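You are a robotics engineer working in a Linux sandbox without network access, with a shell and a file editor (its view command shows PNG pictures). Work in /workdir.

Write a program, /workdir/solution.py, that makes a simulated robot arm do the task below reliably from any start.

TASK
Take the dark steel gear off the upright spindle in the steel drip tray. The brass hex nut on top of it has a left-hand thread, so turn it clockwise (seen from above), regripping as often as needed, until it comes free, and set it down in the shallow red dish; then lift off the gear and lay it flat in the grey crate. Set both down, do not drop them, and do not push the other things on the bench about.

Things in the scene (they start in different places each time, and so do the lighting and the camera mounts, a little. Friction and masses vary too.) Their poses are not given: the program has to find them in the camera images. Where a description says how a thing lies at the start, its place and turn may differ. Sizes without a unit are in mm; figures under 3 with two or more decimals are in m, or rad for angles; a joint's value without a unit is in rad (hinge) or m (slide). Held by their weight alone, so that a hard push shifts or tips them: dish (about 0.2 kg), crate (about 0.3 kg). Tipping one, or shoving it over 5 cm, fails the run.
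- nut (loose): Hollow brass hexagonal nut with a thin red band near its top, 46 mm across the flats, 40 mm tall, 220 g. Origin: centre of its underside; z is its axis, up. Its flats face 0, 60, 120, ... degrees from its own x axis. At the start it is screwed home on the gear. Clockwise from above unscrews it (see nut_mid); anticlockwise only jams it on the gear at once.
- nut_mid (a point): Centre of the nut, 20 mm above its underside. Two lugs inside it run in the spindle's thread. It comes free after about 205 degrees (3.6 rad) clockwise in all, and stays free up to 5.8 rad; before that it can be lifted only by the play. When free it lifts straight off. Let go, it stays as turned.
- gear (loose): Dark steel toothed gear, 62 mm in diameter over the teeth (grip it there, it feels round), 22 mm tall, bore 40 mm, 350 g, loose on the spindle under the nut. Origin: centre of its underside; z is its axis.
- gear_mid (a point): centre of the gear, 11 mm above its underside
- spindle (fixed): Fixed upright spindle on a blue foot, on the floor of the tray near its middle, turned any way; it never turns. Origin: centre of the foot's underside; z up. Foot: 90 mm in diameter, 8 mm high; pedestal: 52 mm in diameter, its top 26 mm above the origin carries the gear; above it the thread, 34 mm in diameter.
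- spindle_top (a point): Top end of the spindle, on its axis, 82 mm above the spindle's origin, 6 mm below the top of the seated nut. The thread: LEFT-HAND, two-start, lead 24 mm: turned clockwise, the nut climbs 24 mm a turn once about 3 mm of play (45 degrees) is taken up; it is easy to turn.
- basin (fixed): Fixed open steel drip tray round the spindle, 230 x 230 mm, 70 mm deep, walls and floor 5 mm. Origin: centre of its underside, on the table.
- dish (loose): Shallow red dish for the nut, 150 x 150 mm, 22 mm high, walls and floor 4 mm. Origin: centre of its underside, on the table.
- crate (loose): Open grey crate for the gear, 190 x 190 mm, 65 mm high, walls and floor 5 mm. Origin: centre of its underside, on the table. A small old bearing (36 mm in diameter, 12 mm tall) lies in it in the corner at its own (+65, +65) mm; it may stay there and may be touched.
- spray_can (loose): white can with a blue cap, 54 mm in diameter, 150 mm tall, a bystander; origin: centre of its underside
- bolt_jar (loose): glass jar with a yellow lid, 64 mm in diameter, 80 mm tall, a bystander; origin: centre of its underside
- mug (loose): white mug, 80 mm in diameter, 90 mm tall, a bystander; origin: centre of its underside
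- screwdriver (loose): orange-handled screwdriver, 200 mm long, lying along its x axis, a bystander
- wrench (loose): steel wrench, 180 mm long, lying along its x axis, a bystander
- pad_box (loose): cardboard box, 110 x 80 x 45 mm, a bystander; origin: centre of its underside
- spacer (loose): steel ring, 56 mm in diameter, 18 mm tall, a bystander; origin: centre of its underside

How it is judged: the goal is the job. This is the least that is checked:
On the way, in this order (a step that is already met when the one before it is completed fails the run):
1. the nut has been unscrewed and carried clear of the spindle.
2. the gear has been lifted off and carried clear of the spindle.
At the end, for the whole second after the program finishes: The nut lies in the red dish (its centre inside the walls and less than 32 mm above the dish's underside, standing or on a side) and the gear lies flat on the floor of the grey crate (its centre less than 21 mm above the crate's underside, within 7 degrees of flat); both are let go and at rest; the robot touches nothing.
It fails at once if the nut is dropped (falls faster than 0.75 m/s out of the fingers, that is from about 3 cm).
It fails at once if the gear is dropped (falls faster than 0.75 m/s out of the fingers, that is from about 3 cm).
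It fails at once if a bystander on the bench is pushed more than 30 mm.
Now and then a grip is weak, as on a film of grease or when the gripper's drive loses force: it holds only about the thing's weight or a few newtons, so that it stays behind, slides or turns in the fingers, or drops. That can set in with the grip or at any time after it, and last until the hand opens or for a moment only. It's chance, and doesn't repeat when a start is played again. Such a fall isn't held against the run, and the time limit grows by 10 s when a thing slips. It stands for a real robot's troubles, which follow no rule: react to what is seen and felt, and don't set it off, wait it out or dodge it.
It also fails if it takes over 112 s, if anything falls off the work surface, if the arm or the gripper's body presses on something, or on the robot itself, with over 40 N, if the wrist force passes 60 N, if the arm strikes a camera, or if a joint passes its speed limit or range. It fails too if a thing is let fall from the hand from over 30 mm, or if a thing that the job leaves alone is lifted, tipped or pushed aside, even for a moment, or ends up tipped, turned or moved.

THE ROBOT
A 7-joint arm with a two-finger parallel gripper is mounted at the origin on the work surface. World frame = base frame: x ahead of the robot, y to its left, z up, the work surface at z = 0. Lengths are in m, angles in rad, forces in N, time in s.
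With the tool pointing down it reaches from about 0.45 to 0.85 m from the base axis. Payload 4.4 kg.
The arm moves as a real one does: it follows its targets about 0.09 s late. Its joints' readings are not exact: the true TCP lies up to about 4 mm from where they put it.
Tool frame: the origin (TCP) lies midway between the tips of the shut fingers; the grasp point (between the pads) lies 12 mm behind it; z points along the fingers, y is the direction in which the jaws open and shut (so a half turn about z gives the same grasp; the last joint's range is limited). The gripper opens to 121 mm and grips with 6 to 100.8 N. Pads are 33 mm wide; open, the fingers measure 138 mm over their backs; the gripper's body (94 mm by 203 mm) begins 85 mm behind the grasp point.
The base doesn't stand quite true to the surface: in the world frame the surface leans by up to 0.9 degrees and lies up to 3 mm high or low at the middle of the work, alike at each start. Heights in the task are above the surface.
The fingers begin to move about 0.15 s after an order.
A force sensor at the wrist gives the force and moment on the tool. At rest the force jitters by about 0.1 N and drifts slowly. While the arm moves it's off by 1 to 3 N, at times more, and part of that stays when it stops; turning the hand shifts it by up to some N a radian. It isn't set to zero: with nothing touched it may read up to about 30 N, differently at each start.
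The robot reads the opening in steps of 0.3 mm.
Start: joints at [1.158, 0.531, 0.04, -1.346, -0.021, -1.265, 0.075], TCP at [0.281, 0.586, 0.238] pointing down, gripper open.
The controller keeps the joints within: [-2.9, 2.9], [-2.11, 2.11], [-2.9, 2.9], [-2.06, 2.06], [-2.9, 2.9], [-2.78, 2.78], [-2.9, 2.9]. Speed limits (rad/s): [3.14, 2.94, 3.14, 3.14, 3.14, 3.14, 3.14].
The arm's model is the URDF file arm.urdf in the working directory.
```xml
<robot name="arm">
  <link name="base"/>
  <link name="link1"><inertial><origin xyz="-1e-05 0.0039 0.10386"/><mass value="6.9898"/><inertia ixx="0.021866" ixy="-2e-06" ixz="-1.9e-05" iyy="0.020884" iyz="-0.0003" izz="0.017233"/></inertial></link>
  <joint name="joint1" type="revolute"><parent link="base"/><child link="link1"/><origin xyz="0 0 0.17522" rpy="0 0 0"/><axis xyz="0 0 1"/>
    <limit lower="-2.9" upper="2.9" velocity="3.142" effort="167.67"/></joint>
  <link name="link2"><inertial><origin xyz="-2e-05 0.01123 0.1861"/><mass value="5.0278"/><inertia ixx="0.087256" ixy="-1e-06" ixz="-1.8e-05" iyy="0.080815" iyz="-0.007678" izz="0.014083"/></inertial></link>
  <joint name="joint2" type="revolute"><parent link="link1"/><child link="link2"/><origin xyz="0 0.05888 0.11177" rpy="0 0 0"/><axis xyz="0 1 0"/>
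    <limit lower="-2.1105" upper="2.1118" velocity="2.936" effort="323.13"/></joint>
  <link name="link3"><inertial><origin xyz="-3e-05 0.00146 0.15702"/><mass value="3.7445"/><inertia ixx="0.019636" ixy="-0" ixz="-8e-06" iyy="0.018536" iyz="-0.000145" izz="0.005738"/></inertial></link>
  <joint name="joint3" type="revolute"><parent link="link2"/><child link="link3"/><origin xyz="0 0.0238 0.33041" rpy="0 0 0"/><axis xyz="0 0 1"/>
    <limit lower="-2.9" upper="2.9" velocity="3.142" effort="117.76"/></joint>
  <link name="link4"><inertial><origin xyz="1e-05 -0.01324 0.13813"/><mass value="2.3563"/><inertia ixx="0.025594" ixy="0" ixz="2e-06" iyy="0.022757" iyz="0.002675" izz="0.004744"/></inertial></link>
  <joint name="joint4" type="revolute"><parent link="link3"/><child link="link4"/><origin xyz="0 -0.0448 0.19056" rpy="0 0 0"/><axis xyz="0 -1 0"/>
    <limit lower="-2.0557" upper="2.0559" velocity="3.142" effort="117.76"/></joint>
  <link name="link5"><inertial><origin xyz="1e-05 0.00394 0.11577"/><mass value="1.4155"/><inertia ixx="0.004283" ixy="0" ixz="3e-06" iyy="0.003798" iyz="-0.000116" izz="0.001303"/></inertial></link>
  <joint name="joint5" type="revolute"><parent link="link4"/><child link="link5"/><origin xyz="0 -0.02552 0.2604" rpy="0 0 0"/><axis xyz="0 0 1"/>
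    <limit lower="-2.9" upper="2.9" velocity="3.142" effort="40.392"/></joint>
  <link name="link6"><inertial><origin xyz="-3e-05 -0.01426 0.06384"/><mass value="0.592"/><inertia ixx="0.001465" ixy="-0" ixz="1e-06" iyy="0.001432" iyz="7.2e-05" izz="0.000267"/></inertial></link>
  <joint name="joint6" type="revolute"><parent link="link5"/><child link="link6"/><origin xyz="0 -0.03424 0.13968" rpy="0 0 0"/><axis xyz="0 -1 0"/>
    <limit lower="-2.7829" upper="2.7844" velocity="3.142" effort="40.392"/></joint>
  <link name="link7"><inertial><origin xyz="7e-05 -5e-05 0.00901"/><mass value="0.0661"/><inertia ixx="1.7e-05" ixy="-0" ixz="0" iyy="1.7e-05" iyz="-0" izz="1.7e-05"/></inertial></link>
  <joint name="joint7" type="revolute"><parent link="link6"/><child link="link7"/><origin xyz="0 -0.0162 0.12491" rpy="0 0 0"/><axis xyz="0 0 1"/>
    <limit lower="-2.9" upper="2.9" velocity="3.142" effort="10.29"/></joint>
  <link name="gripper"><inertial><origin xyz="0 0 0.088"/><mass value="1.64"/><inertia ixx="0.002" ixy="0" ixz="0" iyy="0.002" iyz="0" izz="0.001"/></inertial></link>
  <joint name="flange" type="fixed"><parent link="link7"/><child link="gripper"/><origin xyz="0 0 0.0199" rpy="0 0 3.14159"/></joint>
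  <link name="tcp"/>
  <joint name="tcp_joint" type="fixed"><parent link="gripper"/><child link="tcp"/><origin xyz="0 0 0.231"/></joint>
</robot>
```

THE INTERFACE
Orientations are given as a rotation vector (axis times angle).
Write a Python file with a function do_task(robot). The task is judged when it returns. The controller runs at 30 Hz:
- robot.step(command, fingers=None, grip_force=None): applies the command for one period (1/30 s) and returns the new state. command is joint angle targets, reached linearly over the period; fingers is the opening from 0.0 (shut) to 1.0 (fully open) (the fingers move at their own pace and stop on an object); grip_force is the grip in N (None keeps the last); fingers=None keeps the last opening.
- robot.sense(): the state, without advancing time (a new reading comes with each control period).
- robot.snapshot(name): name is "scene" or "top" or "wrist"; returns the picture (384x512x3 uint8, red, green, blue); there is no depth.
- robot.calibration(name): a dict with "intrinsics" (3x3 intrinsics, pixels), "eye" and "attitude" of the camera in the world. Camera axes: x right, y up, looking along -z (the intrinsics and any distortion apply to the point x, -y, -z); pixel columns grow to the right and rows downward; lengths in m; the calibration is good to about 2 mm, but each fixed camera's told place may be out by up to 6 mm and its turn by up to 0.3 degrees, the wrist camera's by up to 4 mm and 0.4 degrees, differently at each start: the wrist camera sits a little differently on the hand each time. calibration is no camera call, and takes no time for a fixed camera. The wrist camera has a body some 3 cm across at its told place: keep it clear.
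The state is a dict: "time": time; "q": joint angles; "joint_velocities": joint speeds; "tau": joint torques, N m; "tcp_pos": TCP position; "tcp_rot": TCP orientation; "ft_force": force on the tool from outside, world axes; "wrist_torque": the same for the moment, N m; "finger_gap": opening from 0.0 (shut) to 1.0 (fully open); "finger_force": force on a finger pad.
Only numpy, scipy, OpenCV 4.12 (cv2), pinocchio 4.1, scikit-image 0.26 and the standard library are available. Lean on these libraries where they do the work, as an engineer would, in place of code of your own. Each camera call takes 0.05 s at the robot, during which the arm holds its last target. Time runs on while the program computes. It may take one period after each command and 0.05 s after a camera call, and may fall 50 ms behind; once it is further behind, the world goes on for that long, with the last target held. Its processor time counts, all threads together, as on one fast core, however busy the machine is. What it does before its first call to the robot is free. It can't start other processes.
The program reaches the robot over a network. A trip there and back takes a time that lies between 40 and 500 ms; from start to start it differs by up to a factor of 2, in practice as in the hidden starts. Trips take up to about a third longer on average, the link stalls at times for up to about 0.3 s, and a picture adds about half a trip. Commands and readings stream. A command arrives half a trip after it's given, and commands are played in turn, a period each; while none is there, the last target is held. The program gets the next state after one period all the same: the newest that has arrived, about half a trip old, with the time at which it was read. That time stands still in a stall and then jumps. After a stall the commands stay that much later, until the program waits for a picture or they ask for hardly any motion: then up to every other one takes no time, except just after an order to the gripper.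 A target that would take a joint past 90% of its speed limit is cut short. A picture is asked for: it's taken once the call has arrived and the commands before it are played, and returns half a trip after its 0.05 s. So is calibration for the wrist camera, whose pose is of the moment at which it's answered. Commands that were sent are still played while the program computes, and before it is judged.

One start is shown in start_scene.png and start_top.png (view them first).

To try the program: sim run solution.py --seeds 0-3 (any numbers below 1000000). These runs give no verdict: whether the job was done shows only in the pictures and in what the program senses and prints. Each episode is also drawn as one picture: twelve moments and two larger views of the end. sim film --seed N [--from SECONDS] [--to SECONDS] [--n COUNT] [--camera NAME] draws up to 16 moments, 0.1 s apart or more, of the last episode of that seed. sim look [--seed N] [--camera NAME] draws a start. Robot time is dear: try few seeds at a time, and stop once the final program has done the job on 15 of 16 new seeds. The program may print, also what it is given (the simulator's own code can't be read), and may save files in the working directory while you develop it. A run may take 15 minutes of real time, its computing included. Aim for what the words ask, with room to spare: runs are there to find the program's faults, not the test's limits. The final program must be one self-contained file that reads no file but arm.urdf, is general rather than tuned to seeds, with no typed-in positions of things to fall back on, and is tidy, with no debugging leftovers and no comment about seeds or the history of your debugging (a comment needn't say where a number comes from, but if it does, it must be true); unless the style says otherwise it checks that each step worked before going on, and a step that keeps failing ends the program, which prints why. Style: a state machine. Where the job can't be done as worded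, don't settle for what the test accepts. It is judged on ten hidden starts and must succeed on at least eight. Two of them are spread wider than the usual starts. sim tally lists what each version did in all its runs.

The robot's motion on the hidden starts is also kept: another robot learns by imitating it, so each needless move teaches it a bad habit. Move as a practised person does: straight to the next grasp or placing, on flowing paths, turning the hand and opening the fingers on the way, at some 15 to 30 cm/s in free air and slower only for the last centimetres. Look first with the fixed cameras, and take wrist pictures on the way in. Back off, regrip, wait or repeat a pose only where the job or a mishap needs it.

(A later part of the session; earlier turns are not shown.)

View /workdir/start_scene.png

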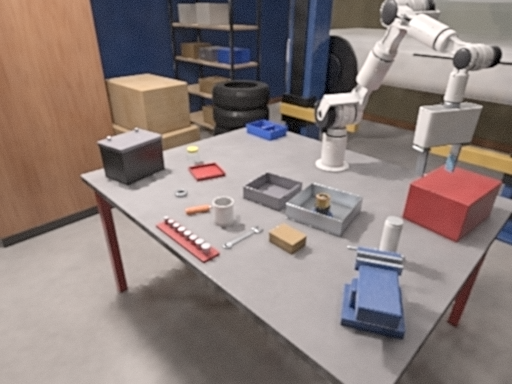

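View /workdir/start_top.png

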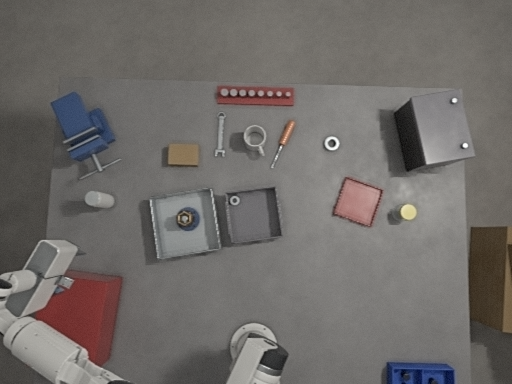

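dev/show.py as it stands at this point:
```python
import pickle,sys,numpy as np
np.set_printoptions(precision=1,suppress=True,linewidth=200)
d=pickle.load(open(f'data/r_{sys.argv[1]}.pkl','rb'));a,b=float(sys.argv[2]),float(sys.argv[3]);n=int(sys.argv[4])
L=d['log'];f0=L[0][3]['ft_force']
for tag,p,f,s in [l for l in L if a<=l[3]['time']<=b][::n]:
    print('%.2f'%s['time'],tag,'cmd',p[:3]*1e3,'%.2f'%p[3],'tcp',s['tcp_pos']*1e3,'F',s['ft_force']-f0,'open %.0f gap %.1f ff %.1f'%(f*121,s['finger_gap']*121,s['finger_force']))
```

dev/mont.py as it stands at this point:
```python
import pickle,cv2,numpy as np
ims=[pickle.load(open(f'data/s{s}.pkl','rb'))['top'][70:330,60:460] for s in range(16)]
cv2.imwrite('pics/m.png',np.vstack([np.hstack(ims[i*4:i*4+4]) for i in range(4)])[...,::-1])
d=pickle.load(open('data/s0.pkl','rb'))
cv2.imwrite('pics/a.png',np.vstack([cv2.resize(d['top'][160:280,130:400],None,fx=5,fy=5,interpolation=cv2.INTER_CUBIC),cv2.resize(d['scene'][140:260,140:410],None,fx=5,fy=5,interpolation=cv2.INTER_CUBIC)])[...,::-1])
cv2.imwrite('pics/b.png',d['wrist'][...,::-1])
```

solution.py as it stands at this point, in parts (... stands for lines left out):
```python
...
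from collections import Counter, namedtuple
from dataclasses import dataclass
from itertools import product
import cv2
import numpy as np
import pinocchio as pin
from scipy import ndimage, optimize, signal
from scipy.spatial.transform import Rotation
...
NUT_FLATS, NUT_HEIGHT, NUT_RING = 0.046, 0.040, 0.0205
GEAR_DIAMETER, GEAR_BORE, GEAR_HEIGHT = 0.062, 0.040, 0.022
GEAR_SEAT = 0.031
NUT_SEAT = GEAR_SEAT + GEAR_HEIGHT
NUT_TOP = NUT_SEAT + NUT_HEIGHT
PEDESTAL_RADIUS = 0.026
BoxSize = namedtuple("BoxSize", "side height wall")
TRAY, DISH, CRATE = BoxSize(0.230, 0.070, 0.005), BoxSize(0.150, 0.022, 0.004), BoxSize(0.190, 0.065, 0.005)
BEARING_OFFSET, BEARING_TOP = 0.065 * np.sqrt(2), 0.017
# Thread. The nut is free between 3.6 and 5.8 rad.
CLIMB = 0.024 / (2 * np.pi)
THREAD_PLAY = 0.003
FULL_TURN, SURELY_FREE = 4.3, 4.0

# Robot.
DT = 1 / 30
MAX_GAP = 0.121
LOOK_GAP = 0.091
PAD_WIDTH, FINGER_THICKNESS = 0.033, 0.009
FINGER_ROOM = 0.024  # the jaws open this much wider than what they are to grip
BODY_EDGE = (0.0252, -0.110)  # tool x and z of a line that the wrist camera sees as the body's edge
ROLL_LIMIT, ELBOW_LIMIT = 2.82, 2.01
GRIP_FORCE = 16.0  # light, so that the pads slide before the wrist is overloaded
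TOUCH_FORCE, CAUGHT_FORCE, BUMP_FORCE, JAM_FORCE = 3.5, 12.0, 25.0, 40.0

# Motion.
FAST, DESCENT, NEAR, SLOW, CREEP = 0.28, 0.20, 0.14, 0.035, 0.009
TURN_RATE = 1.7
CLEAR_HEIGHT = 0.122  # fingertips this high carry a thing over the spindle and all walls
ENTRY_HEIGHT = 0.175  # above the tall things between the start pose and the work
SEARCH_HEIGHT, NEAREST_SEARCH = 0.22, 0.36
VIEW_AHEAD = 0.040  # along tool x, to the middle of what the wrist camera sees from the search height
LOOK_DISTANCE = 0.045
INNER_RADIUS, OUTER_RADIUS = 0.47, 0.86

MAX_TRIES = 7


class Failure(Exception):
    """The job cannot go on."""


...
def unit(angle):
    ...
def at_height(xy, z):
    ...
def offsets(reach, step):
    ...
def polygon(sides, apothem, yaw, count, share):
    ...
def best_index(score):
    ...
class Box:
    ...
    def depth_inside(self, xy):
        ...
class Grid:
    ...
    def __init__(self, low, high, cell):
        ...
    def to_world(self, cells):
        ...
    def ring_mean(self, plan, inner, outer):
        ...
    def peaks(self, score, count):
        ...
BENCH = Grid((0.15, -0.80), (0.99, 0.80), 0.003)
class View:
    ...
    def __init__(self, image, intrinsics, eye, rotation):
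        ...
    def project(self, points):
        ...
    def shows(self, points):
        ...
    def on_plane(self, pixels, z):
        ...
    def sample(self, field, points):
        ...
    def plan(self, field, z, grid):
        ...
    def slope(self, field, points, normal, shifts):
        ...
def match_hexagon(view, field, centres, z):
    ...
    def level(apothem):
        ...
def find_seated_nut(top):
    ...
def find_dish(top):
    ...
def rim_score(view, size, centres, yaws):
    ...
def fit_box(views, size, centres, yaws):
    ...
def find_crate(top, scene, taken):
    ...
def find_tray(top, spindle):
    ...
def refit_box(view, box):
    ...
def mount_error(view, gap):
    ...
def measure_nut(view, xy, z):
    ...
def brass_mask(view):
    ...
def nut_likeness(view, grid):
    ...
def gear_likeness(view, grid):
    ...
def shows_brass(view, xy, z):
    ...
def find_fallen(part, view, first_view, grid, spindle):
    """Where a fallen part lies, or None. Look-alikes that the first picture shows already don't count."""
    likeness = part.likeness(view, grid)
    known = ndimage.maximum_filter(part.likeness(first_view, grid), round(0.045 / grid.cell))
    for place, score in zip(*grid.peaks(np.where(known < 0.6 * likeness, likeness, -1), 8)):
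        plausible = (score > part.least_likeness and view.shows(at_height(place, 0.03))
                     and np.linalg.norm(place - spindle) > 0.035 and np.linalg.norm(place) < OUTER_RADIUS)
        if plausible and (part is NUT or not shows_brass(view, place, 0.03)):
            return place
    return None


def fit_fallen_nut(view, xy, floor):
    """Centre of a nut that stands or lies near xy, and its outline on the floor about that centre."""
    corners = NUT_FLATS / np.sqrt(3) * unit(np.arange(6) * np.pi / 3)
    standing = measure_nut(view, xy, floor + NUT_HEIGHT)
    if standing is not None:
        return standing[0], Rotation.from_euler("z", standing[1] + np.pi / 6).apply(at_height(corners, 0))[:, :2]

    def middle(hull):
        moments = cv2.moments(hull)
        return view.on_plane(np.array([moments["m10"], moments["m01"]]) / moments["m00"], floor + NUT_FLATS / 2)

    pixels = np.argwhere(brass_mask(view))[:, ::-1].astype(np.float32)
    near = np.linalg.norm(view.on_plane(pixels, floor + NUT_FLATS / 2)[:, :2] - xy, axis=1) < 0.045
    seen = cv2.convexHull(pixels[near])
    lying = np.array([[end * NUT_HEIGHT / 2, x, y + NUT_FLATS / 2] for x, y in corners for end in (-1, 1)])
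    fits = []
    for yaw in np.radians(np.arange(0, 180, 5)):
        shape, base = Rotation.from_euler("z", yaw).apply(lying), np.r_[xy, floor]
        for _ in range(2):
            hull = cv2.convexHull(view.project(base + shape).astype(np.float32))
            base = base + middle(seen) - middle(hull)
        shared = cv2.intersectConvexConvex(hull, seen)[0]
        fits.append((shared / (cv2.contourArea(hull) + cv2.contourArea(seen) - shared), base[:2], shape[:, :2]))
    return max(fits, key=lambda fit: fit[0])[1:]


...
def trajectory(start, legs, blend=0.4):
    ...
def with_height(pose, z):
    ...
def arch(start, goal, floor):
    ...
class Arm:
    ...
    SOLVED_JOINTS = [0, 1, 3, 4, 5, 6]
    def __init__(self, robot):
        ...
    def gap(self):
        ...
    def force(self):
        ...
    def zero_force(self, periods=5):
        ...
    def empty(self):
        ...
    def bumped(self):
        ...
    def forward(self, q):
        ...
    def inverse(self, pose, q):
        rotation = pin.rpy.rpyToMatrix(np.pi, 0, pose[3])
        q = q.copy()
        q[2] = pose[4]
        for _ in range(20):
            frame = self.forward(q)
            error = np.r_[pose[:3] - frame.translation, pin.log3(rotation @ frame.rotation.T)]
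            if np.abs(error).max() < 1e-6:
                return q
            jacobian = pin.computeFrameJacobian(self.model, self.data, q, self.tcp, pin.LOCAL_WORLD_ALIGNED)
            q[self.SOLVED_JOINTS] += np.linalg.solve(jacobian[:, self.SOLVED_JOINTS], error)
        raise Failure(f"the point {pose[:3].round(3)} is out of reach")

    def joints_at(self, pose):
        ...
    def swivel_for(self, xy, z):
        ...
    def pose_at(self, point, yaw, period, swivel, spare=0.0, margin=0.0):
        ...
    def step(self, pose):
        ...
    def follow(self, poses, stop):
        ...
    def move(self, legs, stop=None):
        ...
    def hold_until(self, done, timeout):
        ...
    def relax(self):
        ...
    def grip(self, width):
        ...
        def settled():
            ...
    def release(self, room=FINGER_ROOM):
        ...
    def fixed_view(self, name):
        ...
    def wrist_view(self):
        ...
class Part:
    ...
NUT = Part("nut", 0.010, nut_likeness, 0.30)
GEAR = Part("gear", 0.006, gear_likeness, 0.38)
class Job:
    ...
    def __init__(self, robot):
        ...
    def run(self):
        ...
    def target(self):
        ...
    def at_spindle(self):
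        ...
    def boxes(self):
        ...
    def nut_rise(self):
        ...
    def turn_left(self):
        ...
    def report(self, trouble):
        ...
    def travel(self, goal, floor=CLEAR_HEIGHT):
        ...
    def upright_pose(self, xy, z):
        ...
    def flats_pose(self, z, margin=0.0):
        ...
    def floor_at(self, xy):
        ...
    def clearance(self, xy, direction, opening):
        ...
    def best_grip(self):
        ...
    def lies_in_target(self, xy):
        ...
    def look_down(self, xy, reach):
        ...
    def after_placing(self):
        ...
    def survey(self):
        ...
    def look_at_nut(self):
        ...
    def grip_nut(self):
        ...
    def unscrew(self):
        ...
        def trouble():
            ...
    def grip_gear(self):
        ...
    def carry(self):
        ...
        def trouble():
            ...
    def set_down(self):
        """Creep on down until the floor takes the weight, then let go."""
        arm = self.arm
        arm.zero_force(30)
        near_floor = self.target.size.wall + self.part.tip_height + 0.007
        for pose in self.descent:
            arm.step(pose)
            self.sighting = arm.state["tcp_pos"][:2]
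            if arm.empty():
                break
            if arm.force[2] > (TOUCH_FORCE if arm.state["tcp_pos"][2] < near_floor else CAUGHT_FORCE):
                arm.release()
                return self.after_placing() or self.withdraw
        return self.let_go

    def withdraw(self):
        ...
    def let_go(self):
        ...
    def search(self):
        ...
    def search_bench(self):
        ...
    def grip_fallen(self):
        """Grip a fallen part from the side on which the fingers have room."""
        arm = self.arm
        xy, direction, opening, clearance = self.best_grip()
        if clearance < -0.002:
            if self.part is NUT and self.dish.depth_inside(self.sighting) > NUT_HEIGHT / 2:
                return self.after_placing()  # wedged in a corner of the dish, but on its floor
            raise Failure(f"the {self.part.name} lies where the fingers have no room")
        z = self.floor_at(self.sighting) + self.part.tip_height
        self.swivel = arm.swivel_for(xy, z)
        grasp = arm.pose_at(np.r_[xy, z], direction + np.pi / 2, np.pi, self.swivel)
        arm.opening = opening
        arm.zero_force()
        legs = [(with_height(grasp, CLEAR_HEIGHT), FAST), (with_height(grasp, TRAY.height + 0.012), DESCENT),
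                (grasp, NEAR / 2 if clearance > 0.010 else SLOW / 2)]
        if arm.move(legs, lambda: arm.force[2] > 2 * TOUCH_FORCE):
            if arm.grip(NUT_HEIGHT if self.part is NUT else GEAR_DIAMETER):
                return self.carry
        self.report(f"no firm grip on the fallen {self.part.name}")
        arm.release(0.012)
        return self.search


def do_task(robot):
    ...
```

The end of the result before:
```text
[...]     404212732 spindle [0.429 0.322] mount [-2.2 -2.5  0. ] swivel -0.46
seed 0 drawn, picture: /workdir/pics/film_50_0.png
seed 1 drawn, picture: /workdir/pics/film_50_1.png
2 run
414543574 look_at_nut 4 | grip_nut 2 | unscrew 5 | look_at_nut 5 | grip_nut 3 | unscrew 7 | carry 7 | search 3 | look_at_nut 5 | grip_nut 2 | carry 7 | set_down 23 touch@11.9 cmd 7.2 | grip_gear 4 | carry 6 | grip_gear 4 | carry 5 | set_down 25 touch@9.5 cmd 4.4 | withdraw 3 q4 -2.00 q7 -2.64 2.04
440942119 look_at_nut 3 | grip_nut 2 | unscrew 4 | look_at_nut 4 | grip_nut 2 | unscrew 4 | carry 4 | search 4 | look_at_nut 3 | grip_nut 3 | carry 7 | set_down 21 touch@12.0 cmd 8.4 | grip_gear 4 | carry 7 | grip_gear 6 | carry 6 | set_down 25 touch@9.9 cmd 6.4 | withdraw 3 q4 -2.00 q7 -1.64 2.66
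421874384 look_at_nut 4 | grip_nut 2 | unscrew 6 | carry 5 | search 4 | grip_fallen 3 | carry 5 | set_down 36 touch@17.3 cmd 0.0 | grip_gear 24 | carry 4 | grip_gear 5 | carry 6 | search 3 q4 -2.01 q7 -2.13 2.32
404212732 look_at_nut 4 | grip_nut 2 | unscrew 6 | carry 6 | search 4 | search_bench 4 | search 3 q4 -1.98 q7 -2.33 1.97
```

```bash
cd /workdir; python3 dev/show.py 421874384 21.8 26.4 2; python3 dev/t7.py 421874384 404212732
```

View /workdir/pics/a.png

```text
21.81 carry cmd [429.8 333.5  69.5] -1.72 tcp [442.8 304.  135.6] F [ 0.1  0.5 -1.1] open 32 gap 39.2 ff 16.0
21.85 carry cmd [429.8 333.5  56.4] -1.72 tcp [438.8 313.1 131.9] F [1.5 0.1 1.6] open 32 gap 39.2 ff 16.0
21.92 carry cmd [429.8 333.5  44.7] -1.72 tcp [434.1 324.9 123.7] F [-0.9  1.6  1.8] open 32 gap 39.2 ff 16.0
21.98 carry cmd [429.8 333.5  35.4] -1.72 tcp [431.4 332.3 112.7] F [-1.2  1.1 -2.1] open 32 gap 39.2 ff 16.0
22.07 set_down cmd [429.8 333.5  29.2] -1.72 tcp [429.6 334.4  98. ] F [-0.  -0.9 -0.1] open 32 gap 39.2 ff 16.0
22.13 set_down cmd [429.8 333.5  25.5] -1.72 tcp [429.4 334.6  85.4] F [-0.1 -1.4 -1.4] open 32 gap 39.2 ff 16.0
22.15 set_down cmd [429.8 333.5  23. ] -1.72 tcp [429.3 334.7  82.1] F [-0.  -0.8 -2.8] open 32 gap 39.2 ff 16.0
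22.15 set_down cmd [429.8 333.5  21. ] -1.72 tcp [429.3 334.7  82.1] F [-0.  -0.8 -2.8] open 32 gap 39.2 ff 16.0
22.33 set_down cmd [429.8 333.5  19.5] -1.72 tcp [429.1 333.8  46.4] F [ 1.3 -0.1 -2.2] open 32 gap 39.2 ff 16.0
22.42 set_down cmd [429.8 333.5  18.4] -1.72 tcp [428.9 333.2  34.4] F [-0.7 -0.8 -5. ] open 32 gap 39.2 ff 16.0
22.48 set_down cmd [429.8 333.5  17.6] -1.72 tcp [428.6 332.6  30.6] F [-0.5 -1.6 -4.2] open 32 gap 39.2 ff 16.0
22.54 set_down cmd [429.8 333.5  17. ] -1.72 tcp [429.  332.9  30.3] F [-0.4 -1.4 -1.4] open 32 gap 39.2 ff 16.0
22.60 set_down cmd [429.8 333.5  16.4] -1.72 tcp [429.9 334.1  29.6] F [-0.8 -0.7 -0.5] open 32 gap 39.2 ff 16.0
22.68 set_down cmd [429.8 333.5  15.8] -1.72 tcp [430.3 334.7  26.8] F [-0.1 -1.4 -1.7] open 32 gap 39.2 ff 16.0
22.74 set_down cmd [429.8 333.5  15.2] -1.72 tcp [429.9 334.3  23.8] F [-0.5 -1.1 -1.3] open 32 gap 39.2 ff 16.0
22.82 set_down cmd [429.8 333.5  14.6] -1.72 tcp [429.7 334.   21.1] F [ 0.3 -0.6 -2.5] open 32 gap 39.2 ff 16.0
22.86 set_down cmd [429.8 333.5  14. ] -1.72 tcp [429.6 333.8  19.9] F [ 0.6 -0.7 -2. ] open 32 gap 39.2 ff 16.0
22.93 set_down cmd [429.8 333.5  13.4] -1.72 tcp [429.6 333.7  18.6] F [-0.5 -0.3  0.1] open 32 gap 39.2 ff 16.0
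22.98 set_down cmd [429.8 333.5  12.8] -1.72 tcp [429.6 333.7  18.1] F [-1.5 -0.9  1.3] open 32 gap 39.2 ff 16.0
23.04 set_down cmd [429.8 333.5  12.2] -1.72 tcp [429.7 333.7  17.6] F [-1.5 -1.1  1.9] open 32 gap 39.2 ff 16.0
23.11 set_down cmd [429.8 333.5  11.6] -1.72 tcp [429.7 333.7  17. ] F [-1.7 -0.9  1.8] open 32 gap 39.2 ff 16.0
23.17 set_down cmd [429.8 333.5  11. ] -1.72 tcp [429.7 333.7  16.5] F [-1.8 -0.8  1.7] open 32 gap 39.2 ff 16.0
23.23 set_down cmd [429.8 333.5  10.4] -1.72 tcp [429.8 333.7  15.8] F [-1.6 -0.7  1.9] open 32 gap 39.2 ff 16.0
23.35 set_down cmd [429.8 333.5   9.8] -1.72 tcp [429.8 333.6  14.6] F [-1.1 -0.7  1.6] open 32 gap 39.2 ff 16.0
23.41 set_down cmd [429.8 333.5   9.2] -1.72 tcp [429.8 333.5  14. ] F [-1.3 -0.8  1.7] open 32 gap 39.2 ff 16.1
23.47 set_down cmd [429.8 333.5   8.6] -1.72 tcp [429.8 333.5  13.5] F [-1.4 -1.2  1.6] open 32 gap 39.2 ff 16.0
23.52 set_down cmd [429.8 333.5   8. ] -1.72 tcp [429.8 333.5  13. ] F [-1.4 -0.3  1.5] open 32 gap 39.2 ff 16.0
23.61 set_down cmd [429.8 333.5   7.4] -1.72 tcp [429.8 333.5  12.2] F [-1.  -0.9  1.5] open 32 gap 39.2 ff 16.0
23.67 set_down cmd [429.8 333.5   6.8] -1.72 tcp [429.8 333.5  11.6] F [-2.  -0.9  1.5] open 32 gap 39.2 ff 16.0
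23.73 set_down cmd [429.8 333.5   6.2] -1.72 tcp [429.8 333.4  11.1] F [-1.4 -1.   1.9] open 32 gap 39.2 ff 16.0
23.81 set_down cmd [429.8 333.5   5.6] -1.72 tcp [429.8 333.5  10.3] F [-0.9 -0.9  1.6] open 32 gap 39.2 ff 16.0
23.88 set_down cmd [429.8 333.5   5. ] -1.72 tcp [429.8 333.4   9.7] F [-1.1 -1.   2. ] open 32 gap 39.2 ff 16.0
23.94 set_down cmd [429.8 333.5   4.4] -1.72 tcp [429.8 333.5   9.1] F [-0.6 -1.   1.8] open 32 gap 39.2 ff 16.0
24.00 set_down cmd [429.8 333.5   3.8] -1.72 tcp [429.8 333.5   8.6] F [-1.4 -1.   1.7] open 32 gap 39.2 ff 16.0
24.06 set_down cmd [429.8 333.5   3.2] -1.72 tcp [429.8 333.5   8.1] F [-1.3 -0.8  1.2] open 32 gap 39.5 ff 16.0
24.06 set_down cmd [429.8 333.5   2.6] -1.72 tcp [429.8 333.5   8.1] F [-1.3 -0.8  1.2] open 32 gap 39.5 ff 16.0
24.06 set_down cmd [429.8 333.5   2. ] -1.72 tcp [429.8 333.5   8.1] F [-1.3 -0.8  1.2] open 32 gap 39.5 ff 16.0
24.06 set_down cmd [429.8 333.5   1.4] -1.72 tcp [429.8 333.5   8.1] F [-1.3 -0.8  1.2] open 32 gap 39.5 ff 16.0
24.35 set_down cmd [429.8 333.5   0.9] -1.72 tcp [429.8 333.5   5.5] F [-1.1 -1.1  2. ] open 32 gap 39.8 ff 16.0
24.42 set_down cmd [429.8 333.5   0.4] -1.72 tcp [429.8 333.4   4.9] F [-1.  -1.1  1.9] open 32 gap 39.8 ff 16.0
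24.48 set_down cmd [429.8 333.5   0.2] -1.72 tcp [429.8 333.4   4.4] F [-1.2 -1.1  1.7] open 32 gap 39.8 ff 16.0
24.50 set_down cmd [429.8 333.5   0. ] -1.72 tcp [429.8 333.4   4.3] F [-1.1 -1.3  1.6] open 32 gap 39.8 ff 16.0
24.62 set_down cmd [429.8 333.5   0. ] -1.72 tcp [429.8 333.5   3.6] F [-0.9 -0.8  1.9] open 32 gap 39.8 ff 16.0
24.68 set_down cmd [429.8 333.5   0.7] -1.72 tcp [430.2 333.3   3.4] F [-2.3 -0.  15.3] open 64 gap 39.8 ff 23.2
24.75 set_down cmd [429.9 333.5   2. ] -1.72 tcp [430.7 333.2   3.3] F [-2.7 -0.8 18.6] open 64 gap 39.8 ff 24.9
24.82 set_down cmd [429.9 333.5   2.7] -1.72 tcp [431.2 333.1   3.3] F [-3.  -0.9 23.6] open 64 gap 39.8 ff 27.6
24.88 set_down cmd [429.9 333.5   2.7] -1.72 tcp [431.7 333.1   3.2] F [-2.8 -0.9 29.1] open 64 gap 39.8 ff 30.2
24.89 set_down cmd [429.9 333.5   2.7] -1.72 tcp [431.8 333.1   3.2] F [-2.9 -0.9 29.4] open 64 gap 39.8 ff 30.4
24.96 set_down cmd [429.9 333.5   2.7] -1.72 tcp [432.2 333.1   3.2] F [-3.2 -1.  32.9] open 64 gap 39.8 ff 32.2
25.08 set_down cmd [429.9 333.5   2.7] -1.72 tcp [432.6 333.2   3.2] F [-2.6 -1.1 33.5] open 64 gap 39.8 ff 30.4
25.12 set_down cmd [429.9 333.5   2.7] -1.72 tcp [432.7 333.2   3.2] F [-2.6 -1.4 32.4] open 64 gap 39.8 ff 29.3
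25.18 set_down cmd [429.9 333.5   2.7] -1.72 tcp [432.7 333.2   3.3] F [-0.2 -0.4 12.4] open 64 gap 39.8 ff 22.6
25.27 grip_gear cmd [429.9 333.5   2.7] -1.72 tcp [430.7 333.2   3.4] F [-10.    0.5  21.5] open 86 gap 48.6 ff 10.6
25.33 grip_gear cmd [429.9 333.5   3.3] -1.72 tcp [430.2 333.2   3.5] F [-7.3  0.2 16.7] open 86 gap 57.4 ff 8.3
25.40 grip_gear cmd [429.9 333.5   5.5] -1.72 tcp [430.2 333.2   3.5] F [-7.1  0.2 16.7] open 86 gap 62.3 ff 8.3
25.47 grip_gear cmd [429.9 333.5  10.2] -1.72 tcp [430.2 333.1   3.5] F [-7.2  0.2 17.1] open 86 gap 63.5 ff 8.5
25.52 grip_gear cmd [429.9 333.5  17.3] -1.72 tcp [430.2 333.1   3.5] F [-7.4  0.3 17.2] open 86 gap 63.5 ff 8.6
25.58 grip_gear cmd [429.9 333.5  26.1] -1.72 tcp [430.2 333.1   3.5] F [-7.3  0.2 17.1] open 86 gap 63.8 ff 8.6
25.68 grip_gear cmd [429.9 333.5  35.4] -1.72 tcp [430.2 333.1   3.5] F [-7.7  0.3 17.5] open 86 gap 63.8 ff 8.7
25.73 grip_gear cmd [429.9 333.5  44.7] -1.72 tcp [430.2 333.2   3.5] F [-7.8  0.3 17.6] open 86 gap 63.8 ff 8.7
25.78 grip_gear cmd [429.9 333.5  54. ] -1.72 tcp [430.3 333.1   3.5] F [-4.1  1.   8.7] open 86 gap 63.8 ff 4.4
25.78 grip_gear cmd [429.9 333.5  63.4] -1.72 tcp [430.3 333.1   3.5] F [-4.1  1.   8.7] open 86 gap 63.8 ff 4.4
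25.78 grip_gear cmd [429.9 333.5  72.7] -1.72 tcp [430.3 333.1   3.5] F [-4.1  1.   8.7] open 86 gap 63.8 ff 4.4
25.99 grip_gear cmd [429.9 333.5  82. ] -1.72 tcp [429.7 331.   12.7] F [-1.5 -1.5 -0.7] open 86 gap 84.4 ff 0.0
26.06 grip_gear cmd [429.9 333.5  91.4] -1.72 tcp [429.9 331.2  21.3] F [-1.2 -2.  -0. ] open 86 gap 85.6 ff 0.0
26.10 grip_gear cmd [429.9 333.3 100.7] -1.72 tcp [430.2 331.7  27.5] F [ 0.1 -1.9  1.6] open 86 gap 85.9 ff 0.0
26.17 grip_gear cmd [429.8 331.7 110. ] -1.72 tcp [431.1 333.   35.8] F [ 0.5 -0.9 -0.5] open 86 gap 85.9 ff 0.0
26.28 grip_gear cmd [429.7 326.9 118.9] -1.72 tcp [430.1 332.9  48.2] F [-0.9 -0.6 -0.2] open 86 gap 85.9 ff 0.0
26.35 grip_gear cmd [429.4 317.3 126.9] -1.72 tcp [429.9 333.   57.3] F [ 0.1 -2.3 -0.2] open 86 gap 85.9 ff 0.0
Traceback (most recent call last):
  File "/workdir/dev/t7.py", line 6, in <module>
    t=time.process_time();tray=find_tray(fv,d['spindle']);print('tray',time.process_time()-t)
                               ~~~~~~~~~^^^^^^^^^^^^^^^^^
  File "/workdir/solution.py", line 251, in find_tray
    _, rough = fit_box([top], TRAY, spindle + offsets(0.032, 0.004), np.radians(np.arange(0, 90, 3)))
               ~~~~~~~^^^^^^^^^^^^^^^^^^^^^^^^^^^^^^^^^^^^^^^^^^^^^^^^^^^^^^^^^^^^^^^^^^^^^^^^^^^^^^^
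  File "/workdir/solution.py", line 224, in fit_box
    score = np.mean([rim_score(view, size, centres[:, None], yaws) for view in views], 0)
                     ~~~~~~~~~^^^^^^^^^^^^^^^^^^^^^^^^^^^^^^^^^^^^
  File "/workdir/solution.py", line 215, in rim_score
    inner, rim, outer = (view.sample(view.grey, at_height(points + shift * normals, size.height))
    ^^^^^^^^^^^^^^^^^
  File "/workdir/solution.py", line 215, in <genexpr>
    inner, rim, outer = (view.sample(view.grey, at_height(points + shift * normals, size.height))
                         ^^^^^^^^^^^
AttributeError: 'list' object has no attribute 'sample'
```

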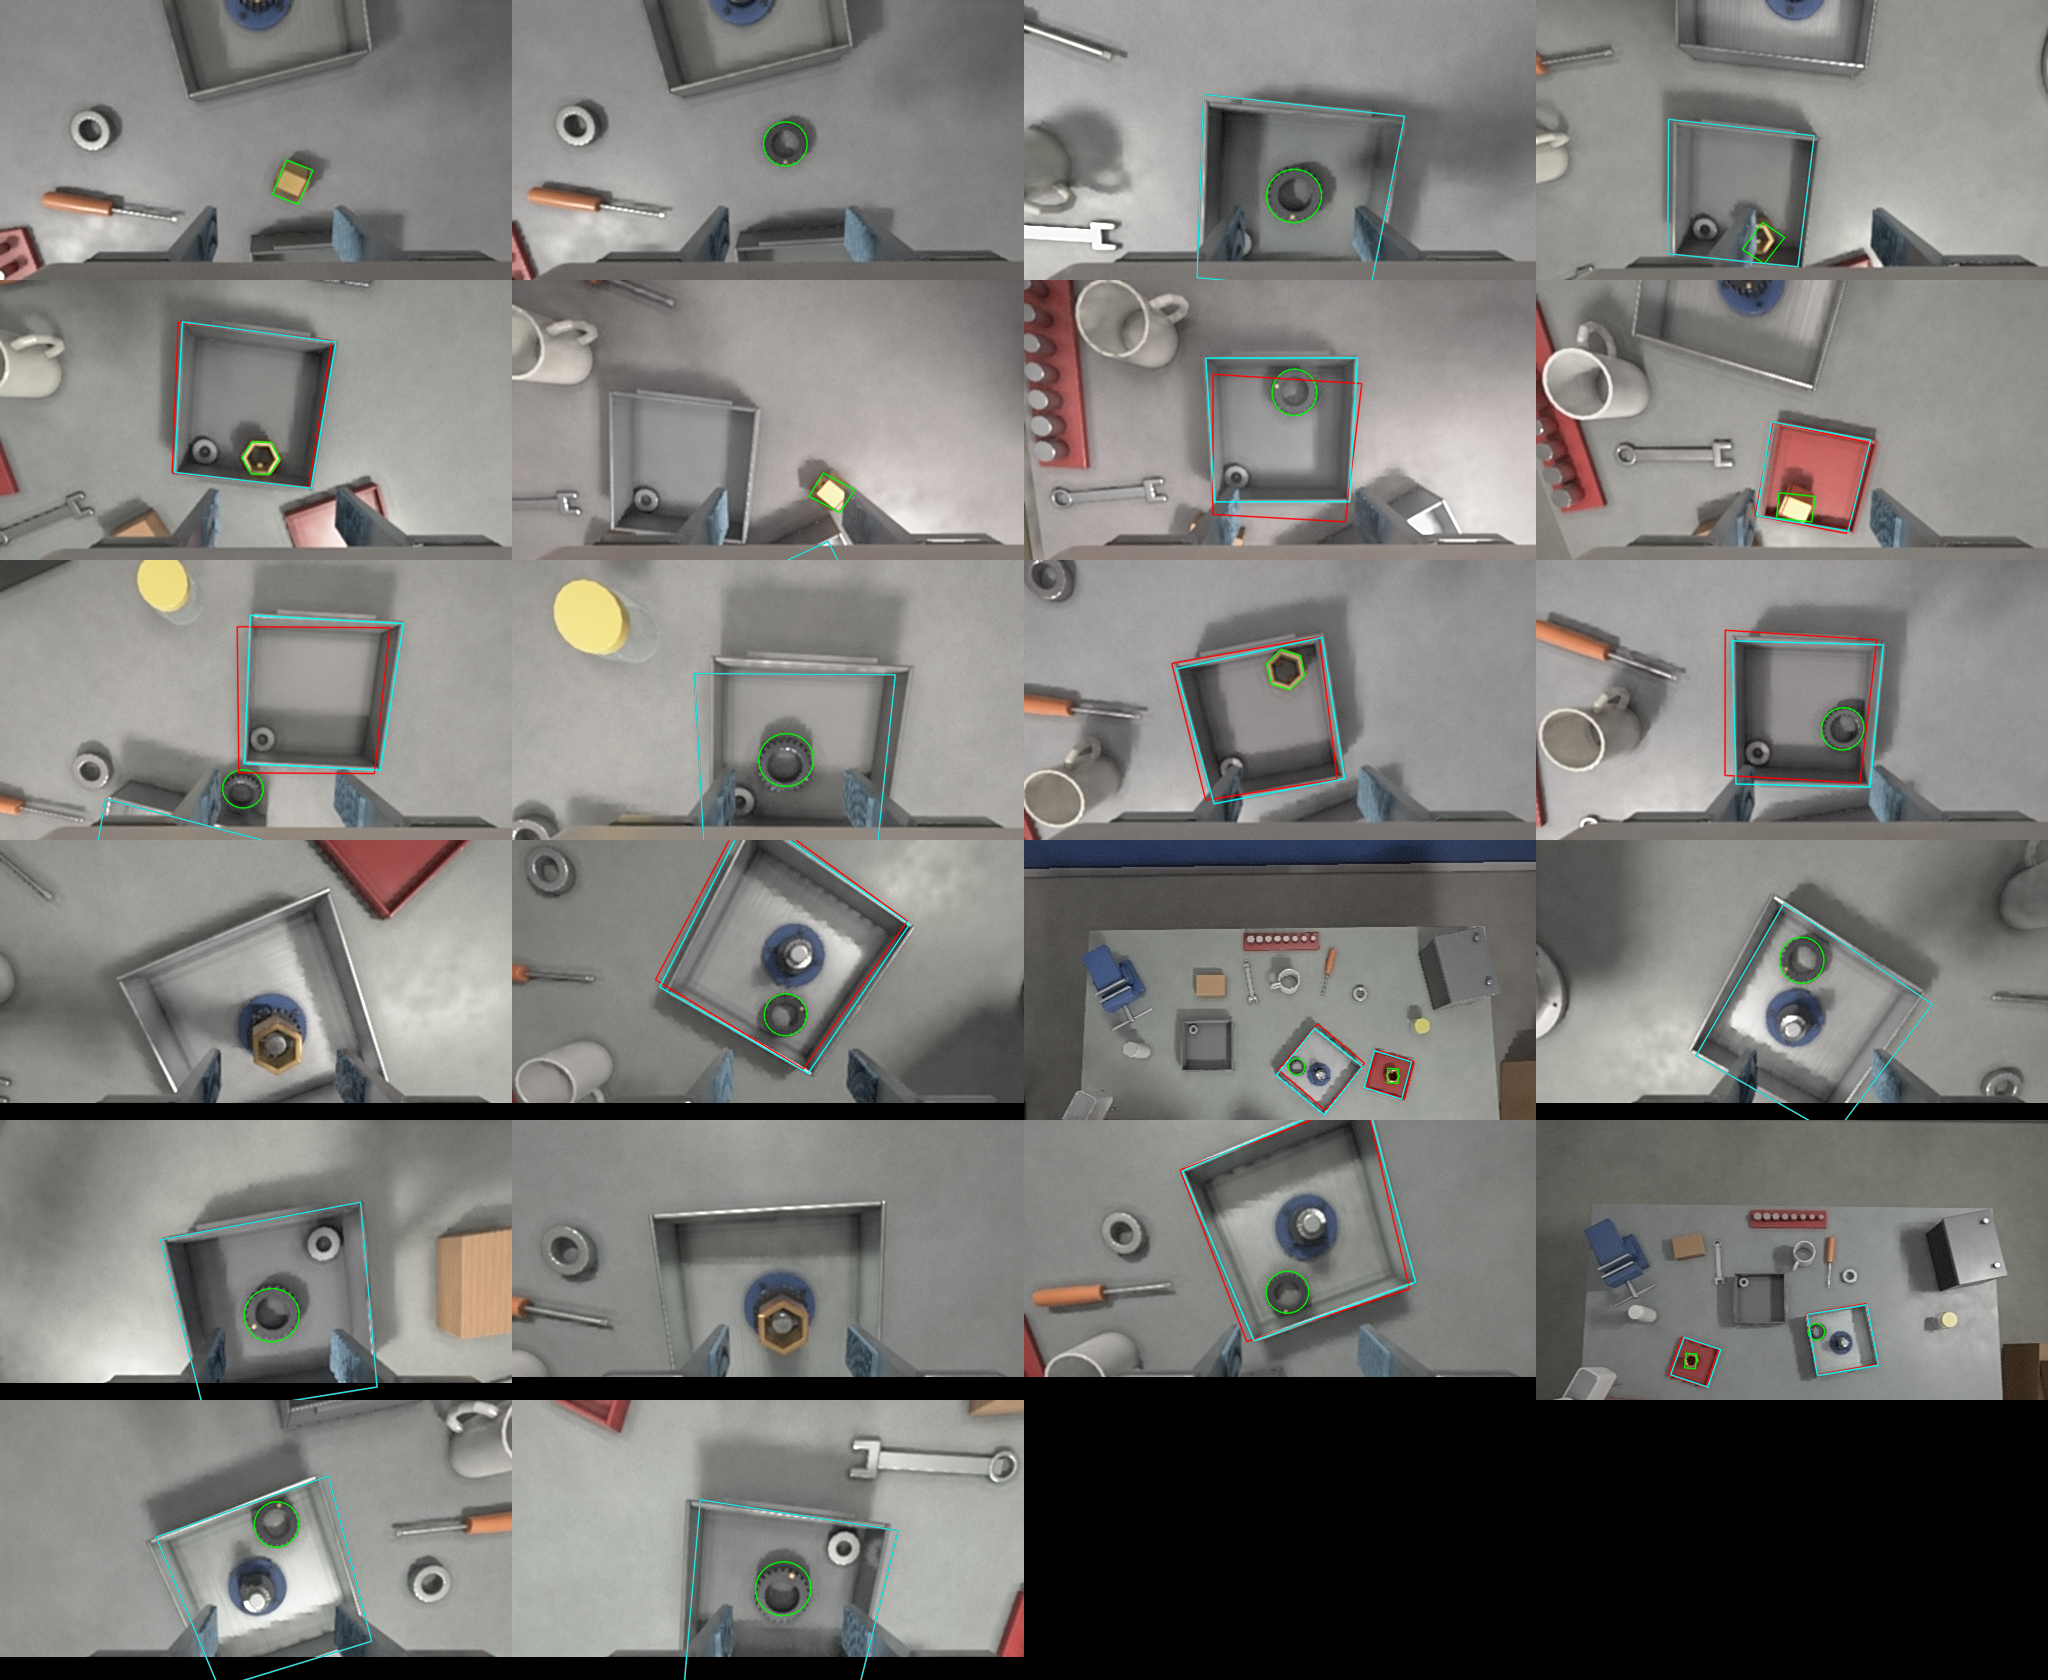

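```bash
cd /workdir; sed -i 's/find_tray(fv,/find_tray(fv[0],/' dev/t7.py; python3 dev/t7.py 421874384 404212732
```

View /workdir/pics/a.png

```text
tray 0.10094501999999994
421874384 search nut True [(0.94, 0.0), (0.0, 0.0), (0.0, 0.0), (0.0, 0.0)] 0.03
   hex 0.20697927 None
421874384 search gear False [(0.33, 0.45), (0.33, 0.08), (0.32, 0.46), (0.31, 0.09)] 0.02
421874384 search nut True [(0.95, 0.0), (0.61, 0.53), (0.0, 0.0), (0.0, 0.0)] 0.03
   hex 0.21067286 None
421874384 search gear False [(0.39, 0.08), (0.37, 0.07), (0.37, 0.47), (0.36, 0.07)] 0.02
421874384 search nut False [(0.0, 0.0), (0.0, 0.0), (0.0, 0.0), (0.0, 0.0)] 0.03
421874384 search gear True [(0.58, 0.08), (0.48, 0.07), (0.36, 0.07), (0.33, 0.13)] 0.02
tray 0.09048356999999996
404212732 search nut True [(0.7, 0.53), (0.46, 0.0), (0.0, 0.0), (0.0, 0.0)] 0.03
   hex 0.15733576 None
404212732 search gear False [(0.38, 0.07), (0.37, 0.02), (0.31, 0.17), (0.3, 0.06)] 0.02
404212732 search nut False [(0.54, 0.55), (0.54, 0.55), (0.54, 0.55), (0.54, 0.55)] 0.03
404212732 search gear False [(0.29, 0.36), (0.25, 0.38), (0.23, 0.2), (0.22, 0.18)] 0.02
404212732 search_bench nut True [(1.0, 1.0), (0.74, 0.51), (0.68, 0.0), (0.59, 0.3)] 0.05
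   hex 0.26466084 (array([0.36046037, 0.14211479]), np.float64(0.6540673525709187))
404212732 search_bench gear False [(0.57, 0.56), (0.52, 0.6), (0.46, 0.46), (0.39, 0.4)] 0.05
404212732 search nut True [(0.63, 0.0), (0.0, 0.0), (0.0, 0.0), (0.0, 0.0)] 0.03
   hex 0.5887542 (array([0.36105914, 0.13456225]), np.float64(0.6409385171772404))
404212732 search gear False [(0.44, 0.07), (0.28, 0.2), (0.27, 0.59), (0.25, 0.08)] 0.02
```

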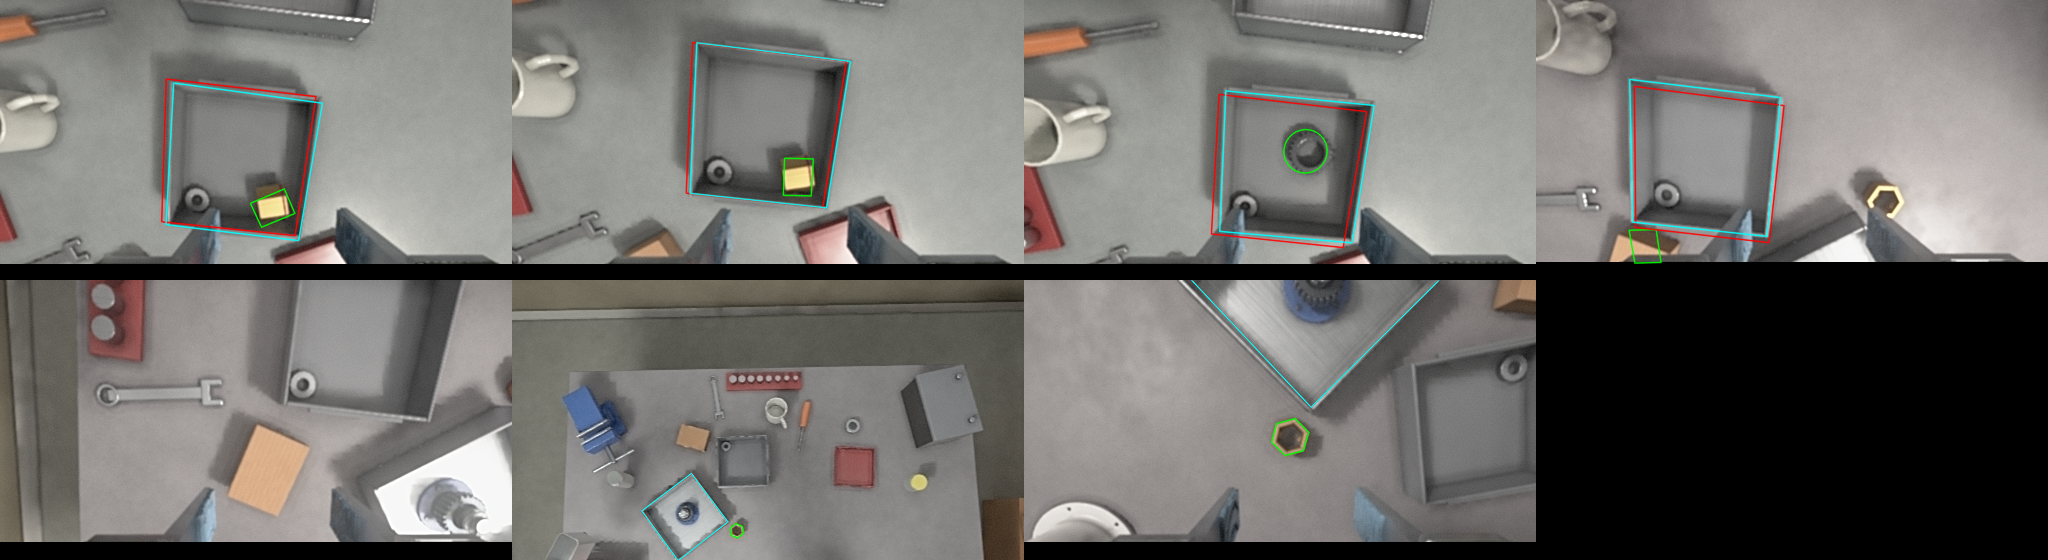

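```bash
cd /workdir; python3 - <<'E'
exec(open('dev/ed.py').read())
between("    likeness = part.likeness(view, grid)\n","def fit_fallen_nut",'''    for place, score in zip(*grid.peaks(part.likeness(view, grid), 40)):
        if score < part.least_likeness:
            break
        if not (view.shows(at_height(place, 0.03)) and np.linalg.norm(place - spindle) > 0.035
                and np.linalg.norm(place) < OUTER_RADIUS):
            continue
        known = part.likeness(first_view, Grid(place - 0.084, place + 0.084, 0.003))[20:37, 20:37].max()
        if part is NUT and known < 0.4 * score and not shows_brass(first_view, place, 0.045):
            return place
        if part is GEAR and known < 0.6 * score and not shows_brass(view, place, 0.03):
            return place
    return None


''')
rep('''        rotation = pin.rpy.rpyToMatrix(np.pi, 0, pose[3])
''','''        radius = np.linalg.norm(pose[:2])
        lean = np.clip((LEAN_RADIUS - radius) / HAND_LENGTH, 0, 0.2)
        rotation = pin.exp3(lean / radius * np.array([-pose[1], pose[0], 0])) @ pin.rpy.rpyToMatrix(np.pi, 0, pose[3])
''')
rep("INNER_RADIUS, OUTER_RADIUS = 0.47, 0.86\n","INNER_RADIUS, OUTER_RADIUS = 0.47, 0.86\nLEAN_RADIUS = 0.40  # nearer to the base than this, the hand points inwards so that the wrist stays out\n")
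rep("MAX_GAP = 0.121\n","MAX_GAP = 0.121\nHAND_LENGTH = 0.376  # from joint 6 to the TCP\n")
rep("2.82, 2.01","2.82, 2.02")
rep("= 3.5, 12.0, 25.0, 40.0","= 2.2, 12.0, 25.0, 40.0")
rep("self.part.tip_height + 0.007\n","self.part.tip_height + 0.004\n")
rep("arm.force[2] > 2 * TOUCH_FORCE","arm.force[2] > CAUGHT_FORCE / 2")
save()
E
python3 dev/t7.py 421874384 404212732 411095819 423850738 414543574 440942119| grep -v -E "hex|tray" | cut -c1-50 | paste - -
cat > dev/kin.py <<'E'
import sys; sys.path.insert(0,'.')
import solution as S, numpy as np, pickle
from solution import *
d=pickle.load(open('data/s0.pkl','rb'))
class Fake:
    def __init__(s): s.st=dict(d['s']);s.Q=[];s.P=[]
    def sense(s): return s.st
    def calibration(s,n): return d[n+'_cal']
    def snapshot(s,n): return d[n]
    def step(s,q,fingers=None,grip_force=None):
        a=s.job.arm;s.Q.append(q.copy());s.P.append(a.pose.copy());w=.046 if s.job.part is NUT else .062
        touch=a.pose[2]<(.014 if s.job.part is NUT else .011)
        s.st=dict(s.st,q=q,tcp_pos=a.pose[:3],finger_gap=max(fingers,w/.121),finger_force=16,ft_force=np.array([0,0,10.*touch]),time=len(s.Q)/30);return s.st
rng=np.random.default_rng(0);S.mount_error=lambda *a:np.zeros(3);S.View=lambda *a:type('V',(),{'project':lambda s,p:[0,260]})()
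R=[]
for i in range(150):
    while 1:
        P=rng.uniform(.39,.82,3)[:,None]*unit(rng.uniform(-.95,.95,3))
        if min(np.linalg.norm(P[a]-P[a-1]) for a in range(3))>.2: break
    y=rng.uniform(0,1.05)
    S.find_seated_nut=lambda t:(P[0],y);S.find_dish=lambda t:Box(DISH,P[1],0);S.find_crate=lambda *a:Box(CRATE,P[2],0)
    S.measure_nut=lambda *a:(P[0]+.005,y+rng.uniform(-.1,.1));S.find_fallen=lambda *a:P[2]
    r=Fake();j=Job(r);r.job=j
    try: j.run()
    except Failure as e: print(P.round(2).tolist(),e);continue
    Q=np.array(r.Q);V=abs(np.diff(Q,axis=0))*30;R.append([*abs(Q).max(0),V.max(),len(Q)/30,np.linalg.norm(np.diff(np.array(r.P)[:,:3],axis=0),axis=1).max()*30])
print(np.array(R).max(0).round(3))
k=j.arm;q=k.inverse(np.r_[.35,0,.02,0,-1.2],k.joints_at(np.r_[.5,0,.1,0,-1.2]));print(q,k.forward(q).rotation[:,2])
E
python3 dev/kin.py
```

```text
421874384 search nut True [(0.94, 0.0), (0.0, 0.0)	421874384 search gear False [(0.33, 0.45), (0.33, 
421874384 search nut True [(0.95, 0.0), (0.61, 0.5	421874384 search gear False [(0.39, 0.08), (0.37, 
421874384 search nut False [(0.0, 0.0), (0.0, 0.0)	421874384 search gear True [(0.58, 0.08), (0.48, 0
404212732 search nut True [(0.7, 0.53), (0.46, 0.0	404212732 search gear False [(0.38, 0.07), (0.37, 
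404212732 search nut False [(0.54, 0.55), (0.54, 0	404212732 search gear False [(0.29, 0.36), (0.25, 
404212732 search_bench nut True [(1.0, 1.0), (0.74	404212732 search_bench gear False [(0.57, 0.56), (
404212732 search nut True [(0.63, 0.0), (0.0, 0.0)	404212732 search gear False [(0.44, 0.07), (0.28, 
411095819 look_at_nut nut False [(0.69, 0.29), (0.	411095819 look_at_nut gear False [(0.5, 0.49), (0.
411095819 search nut False [(0.0, 0.0), (0.0, 0.0)	411095819 search gear True [(0.66, 0.11), (0.53, 0
411095819 search_bench nut True [(1.0, 0.0), (1.0,	411095819 search_bench gear True [(0.7, 0.1), (0.5
411095819 search nut False [(0.0, 0.0), (0.0, 0.0)	411095819 search gear True [(0.61, 0.11), (0.57, 0
411095819 withdraw nut False [(0.55, 0.52), (0.52,	411095819 withdraw gear True [(0.59, 0.03), (0.4, 
423850738 look_at_nut nut False [(0.7, 0.52), (0.7	423850738 look_at_nut gear False [(0.59, 0.53), (0
423850738 search nut False [(0.0, 0.0), (0.0, 0.0)	423850738 search gear True [(0.58, 0.13), (0.47, 0
423850738 search_bench nut True [(0.99, 0.0), (0.6	423850738 search_bench gear True [(0.63, 0.11), (0
423850738 search nut False [(0.0, 0.0), (0.0, 0.0)	423850738 search gear True [(0.65, 0.13), (0.51, 0
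423850738 withdraw nut False [(0.52, 0.53), (0.39,	423850738 withdraw gear True [(0.59, 0.05), (0.53,
414543574 look_at_nut nut False [(0.55, 0.55), (0.	414543574 look_at_nut gear False [(0.63, 0.58), (0
414543574 search nut False [(0.55, 0.62), (0.09, 0	414543574 search gear False [(0.6, 0.57), (0.59, 0
414543574 look_at_nut nut False [(0.62, 0.47), (0.	414543574 look_at_nut gear False [(0.56, 0.57), (0
414543574 withdraw nut False [(0.75, 0.43), (0.0, 	414543574 withdraw gear True [(0.57, 0.06), (0.53,
440942119 look_at_nut nut False [(0.66, 0.49), (0.	440942119 look_at_nut gear False [(0.62, 0.51), (0
440942119 search nut False [(0.65, 0.49), (0.1, 0.	440942119 search gear False [(0.67, 0.53), (0.64, 
440942119 look_at_nut nut False [(0.69, 0.45), (0.	440942119 look_at_nut gear False [(0.57, 0.16), (0
440942119 withdraw nut False [(0.0, 0.0), (0.0, 0.	440942119 withdraw gear True [(0.61, 0.02), (0.56,
[ 1.668  1.358  1.16   2.017  1.191  1.543  2.782  2.693 26.2    0.28 ]
[ 0.74319703  1.10314628 -1.2        -2.00799849  1.12486161 -1.13037509
 -1.03394555] [-1.32587152e-01  4.52970994e-12 -9.91171351e-01]
```

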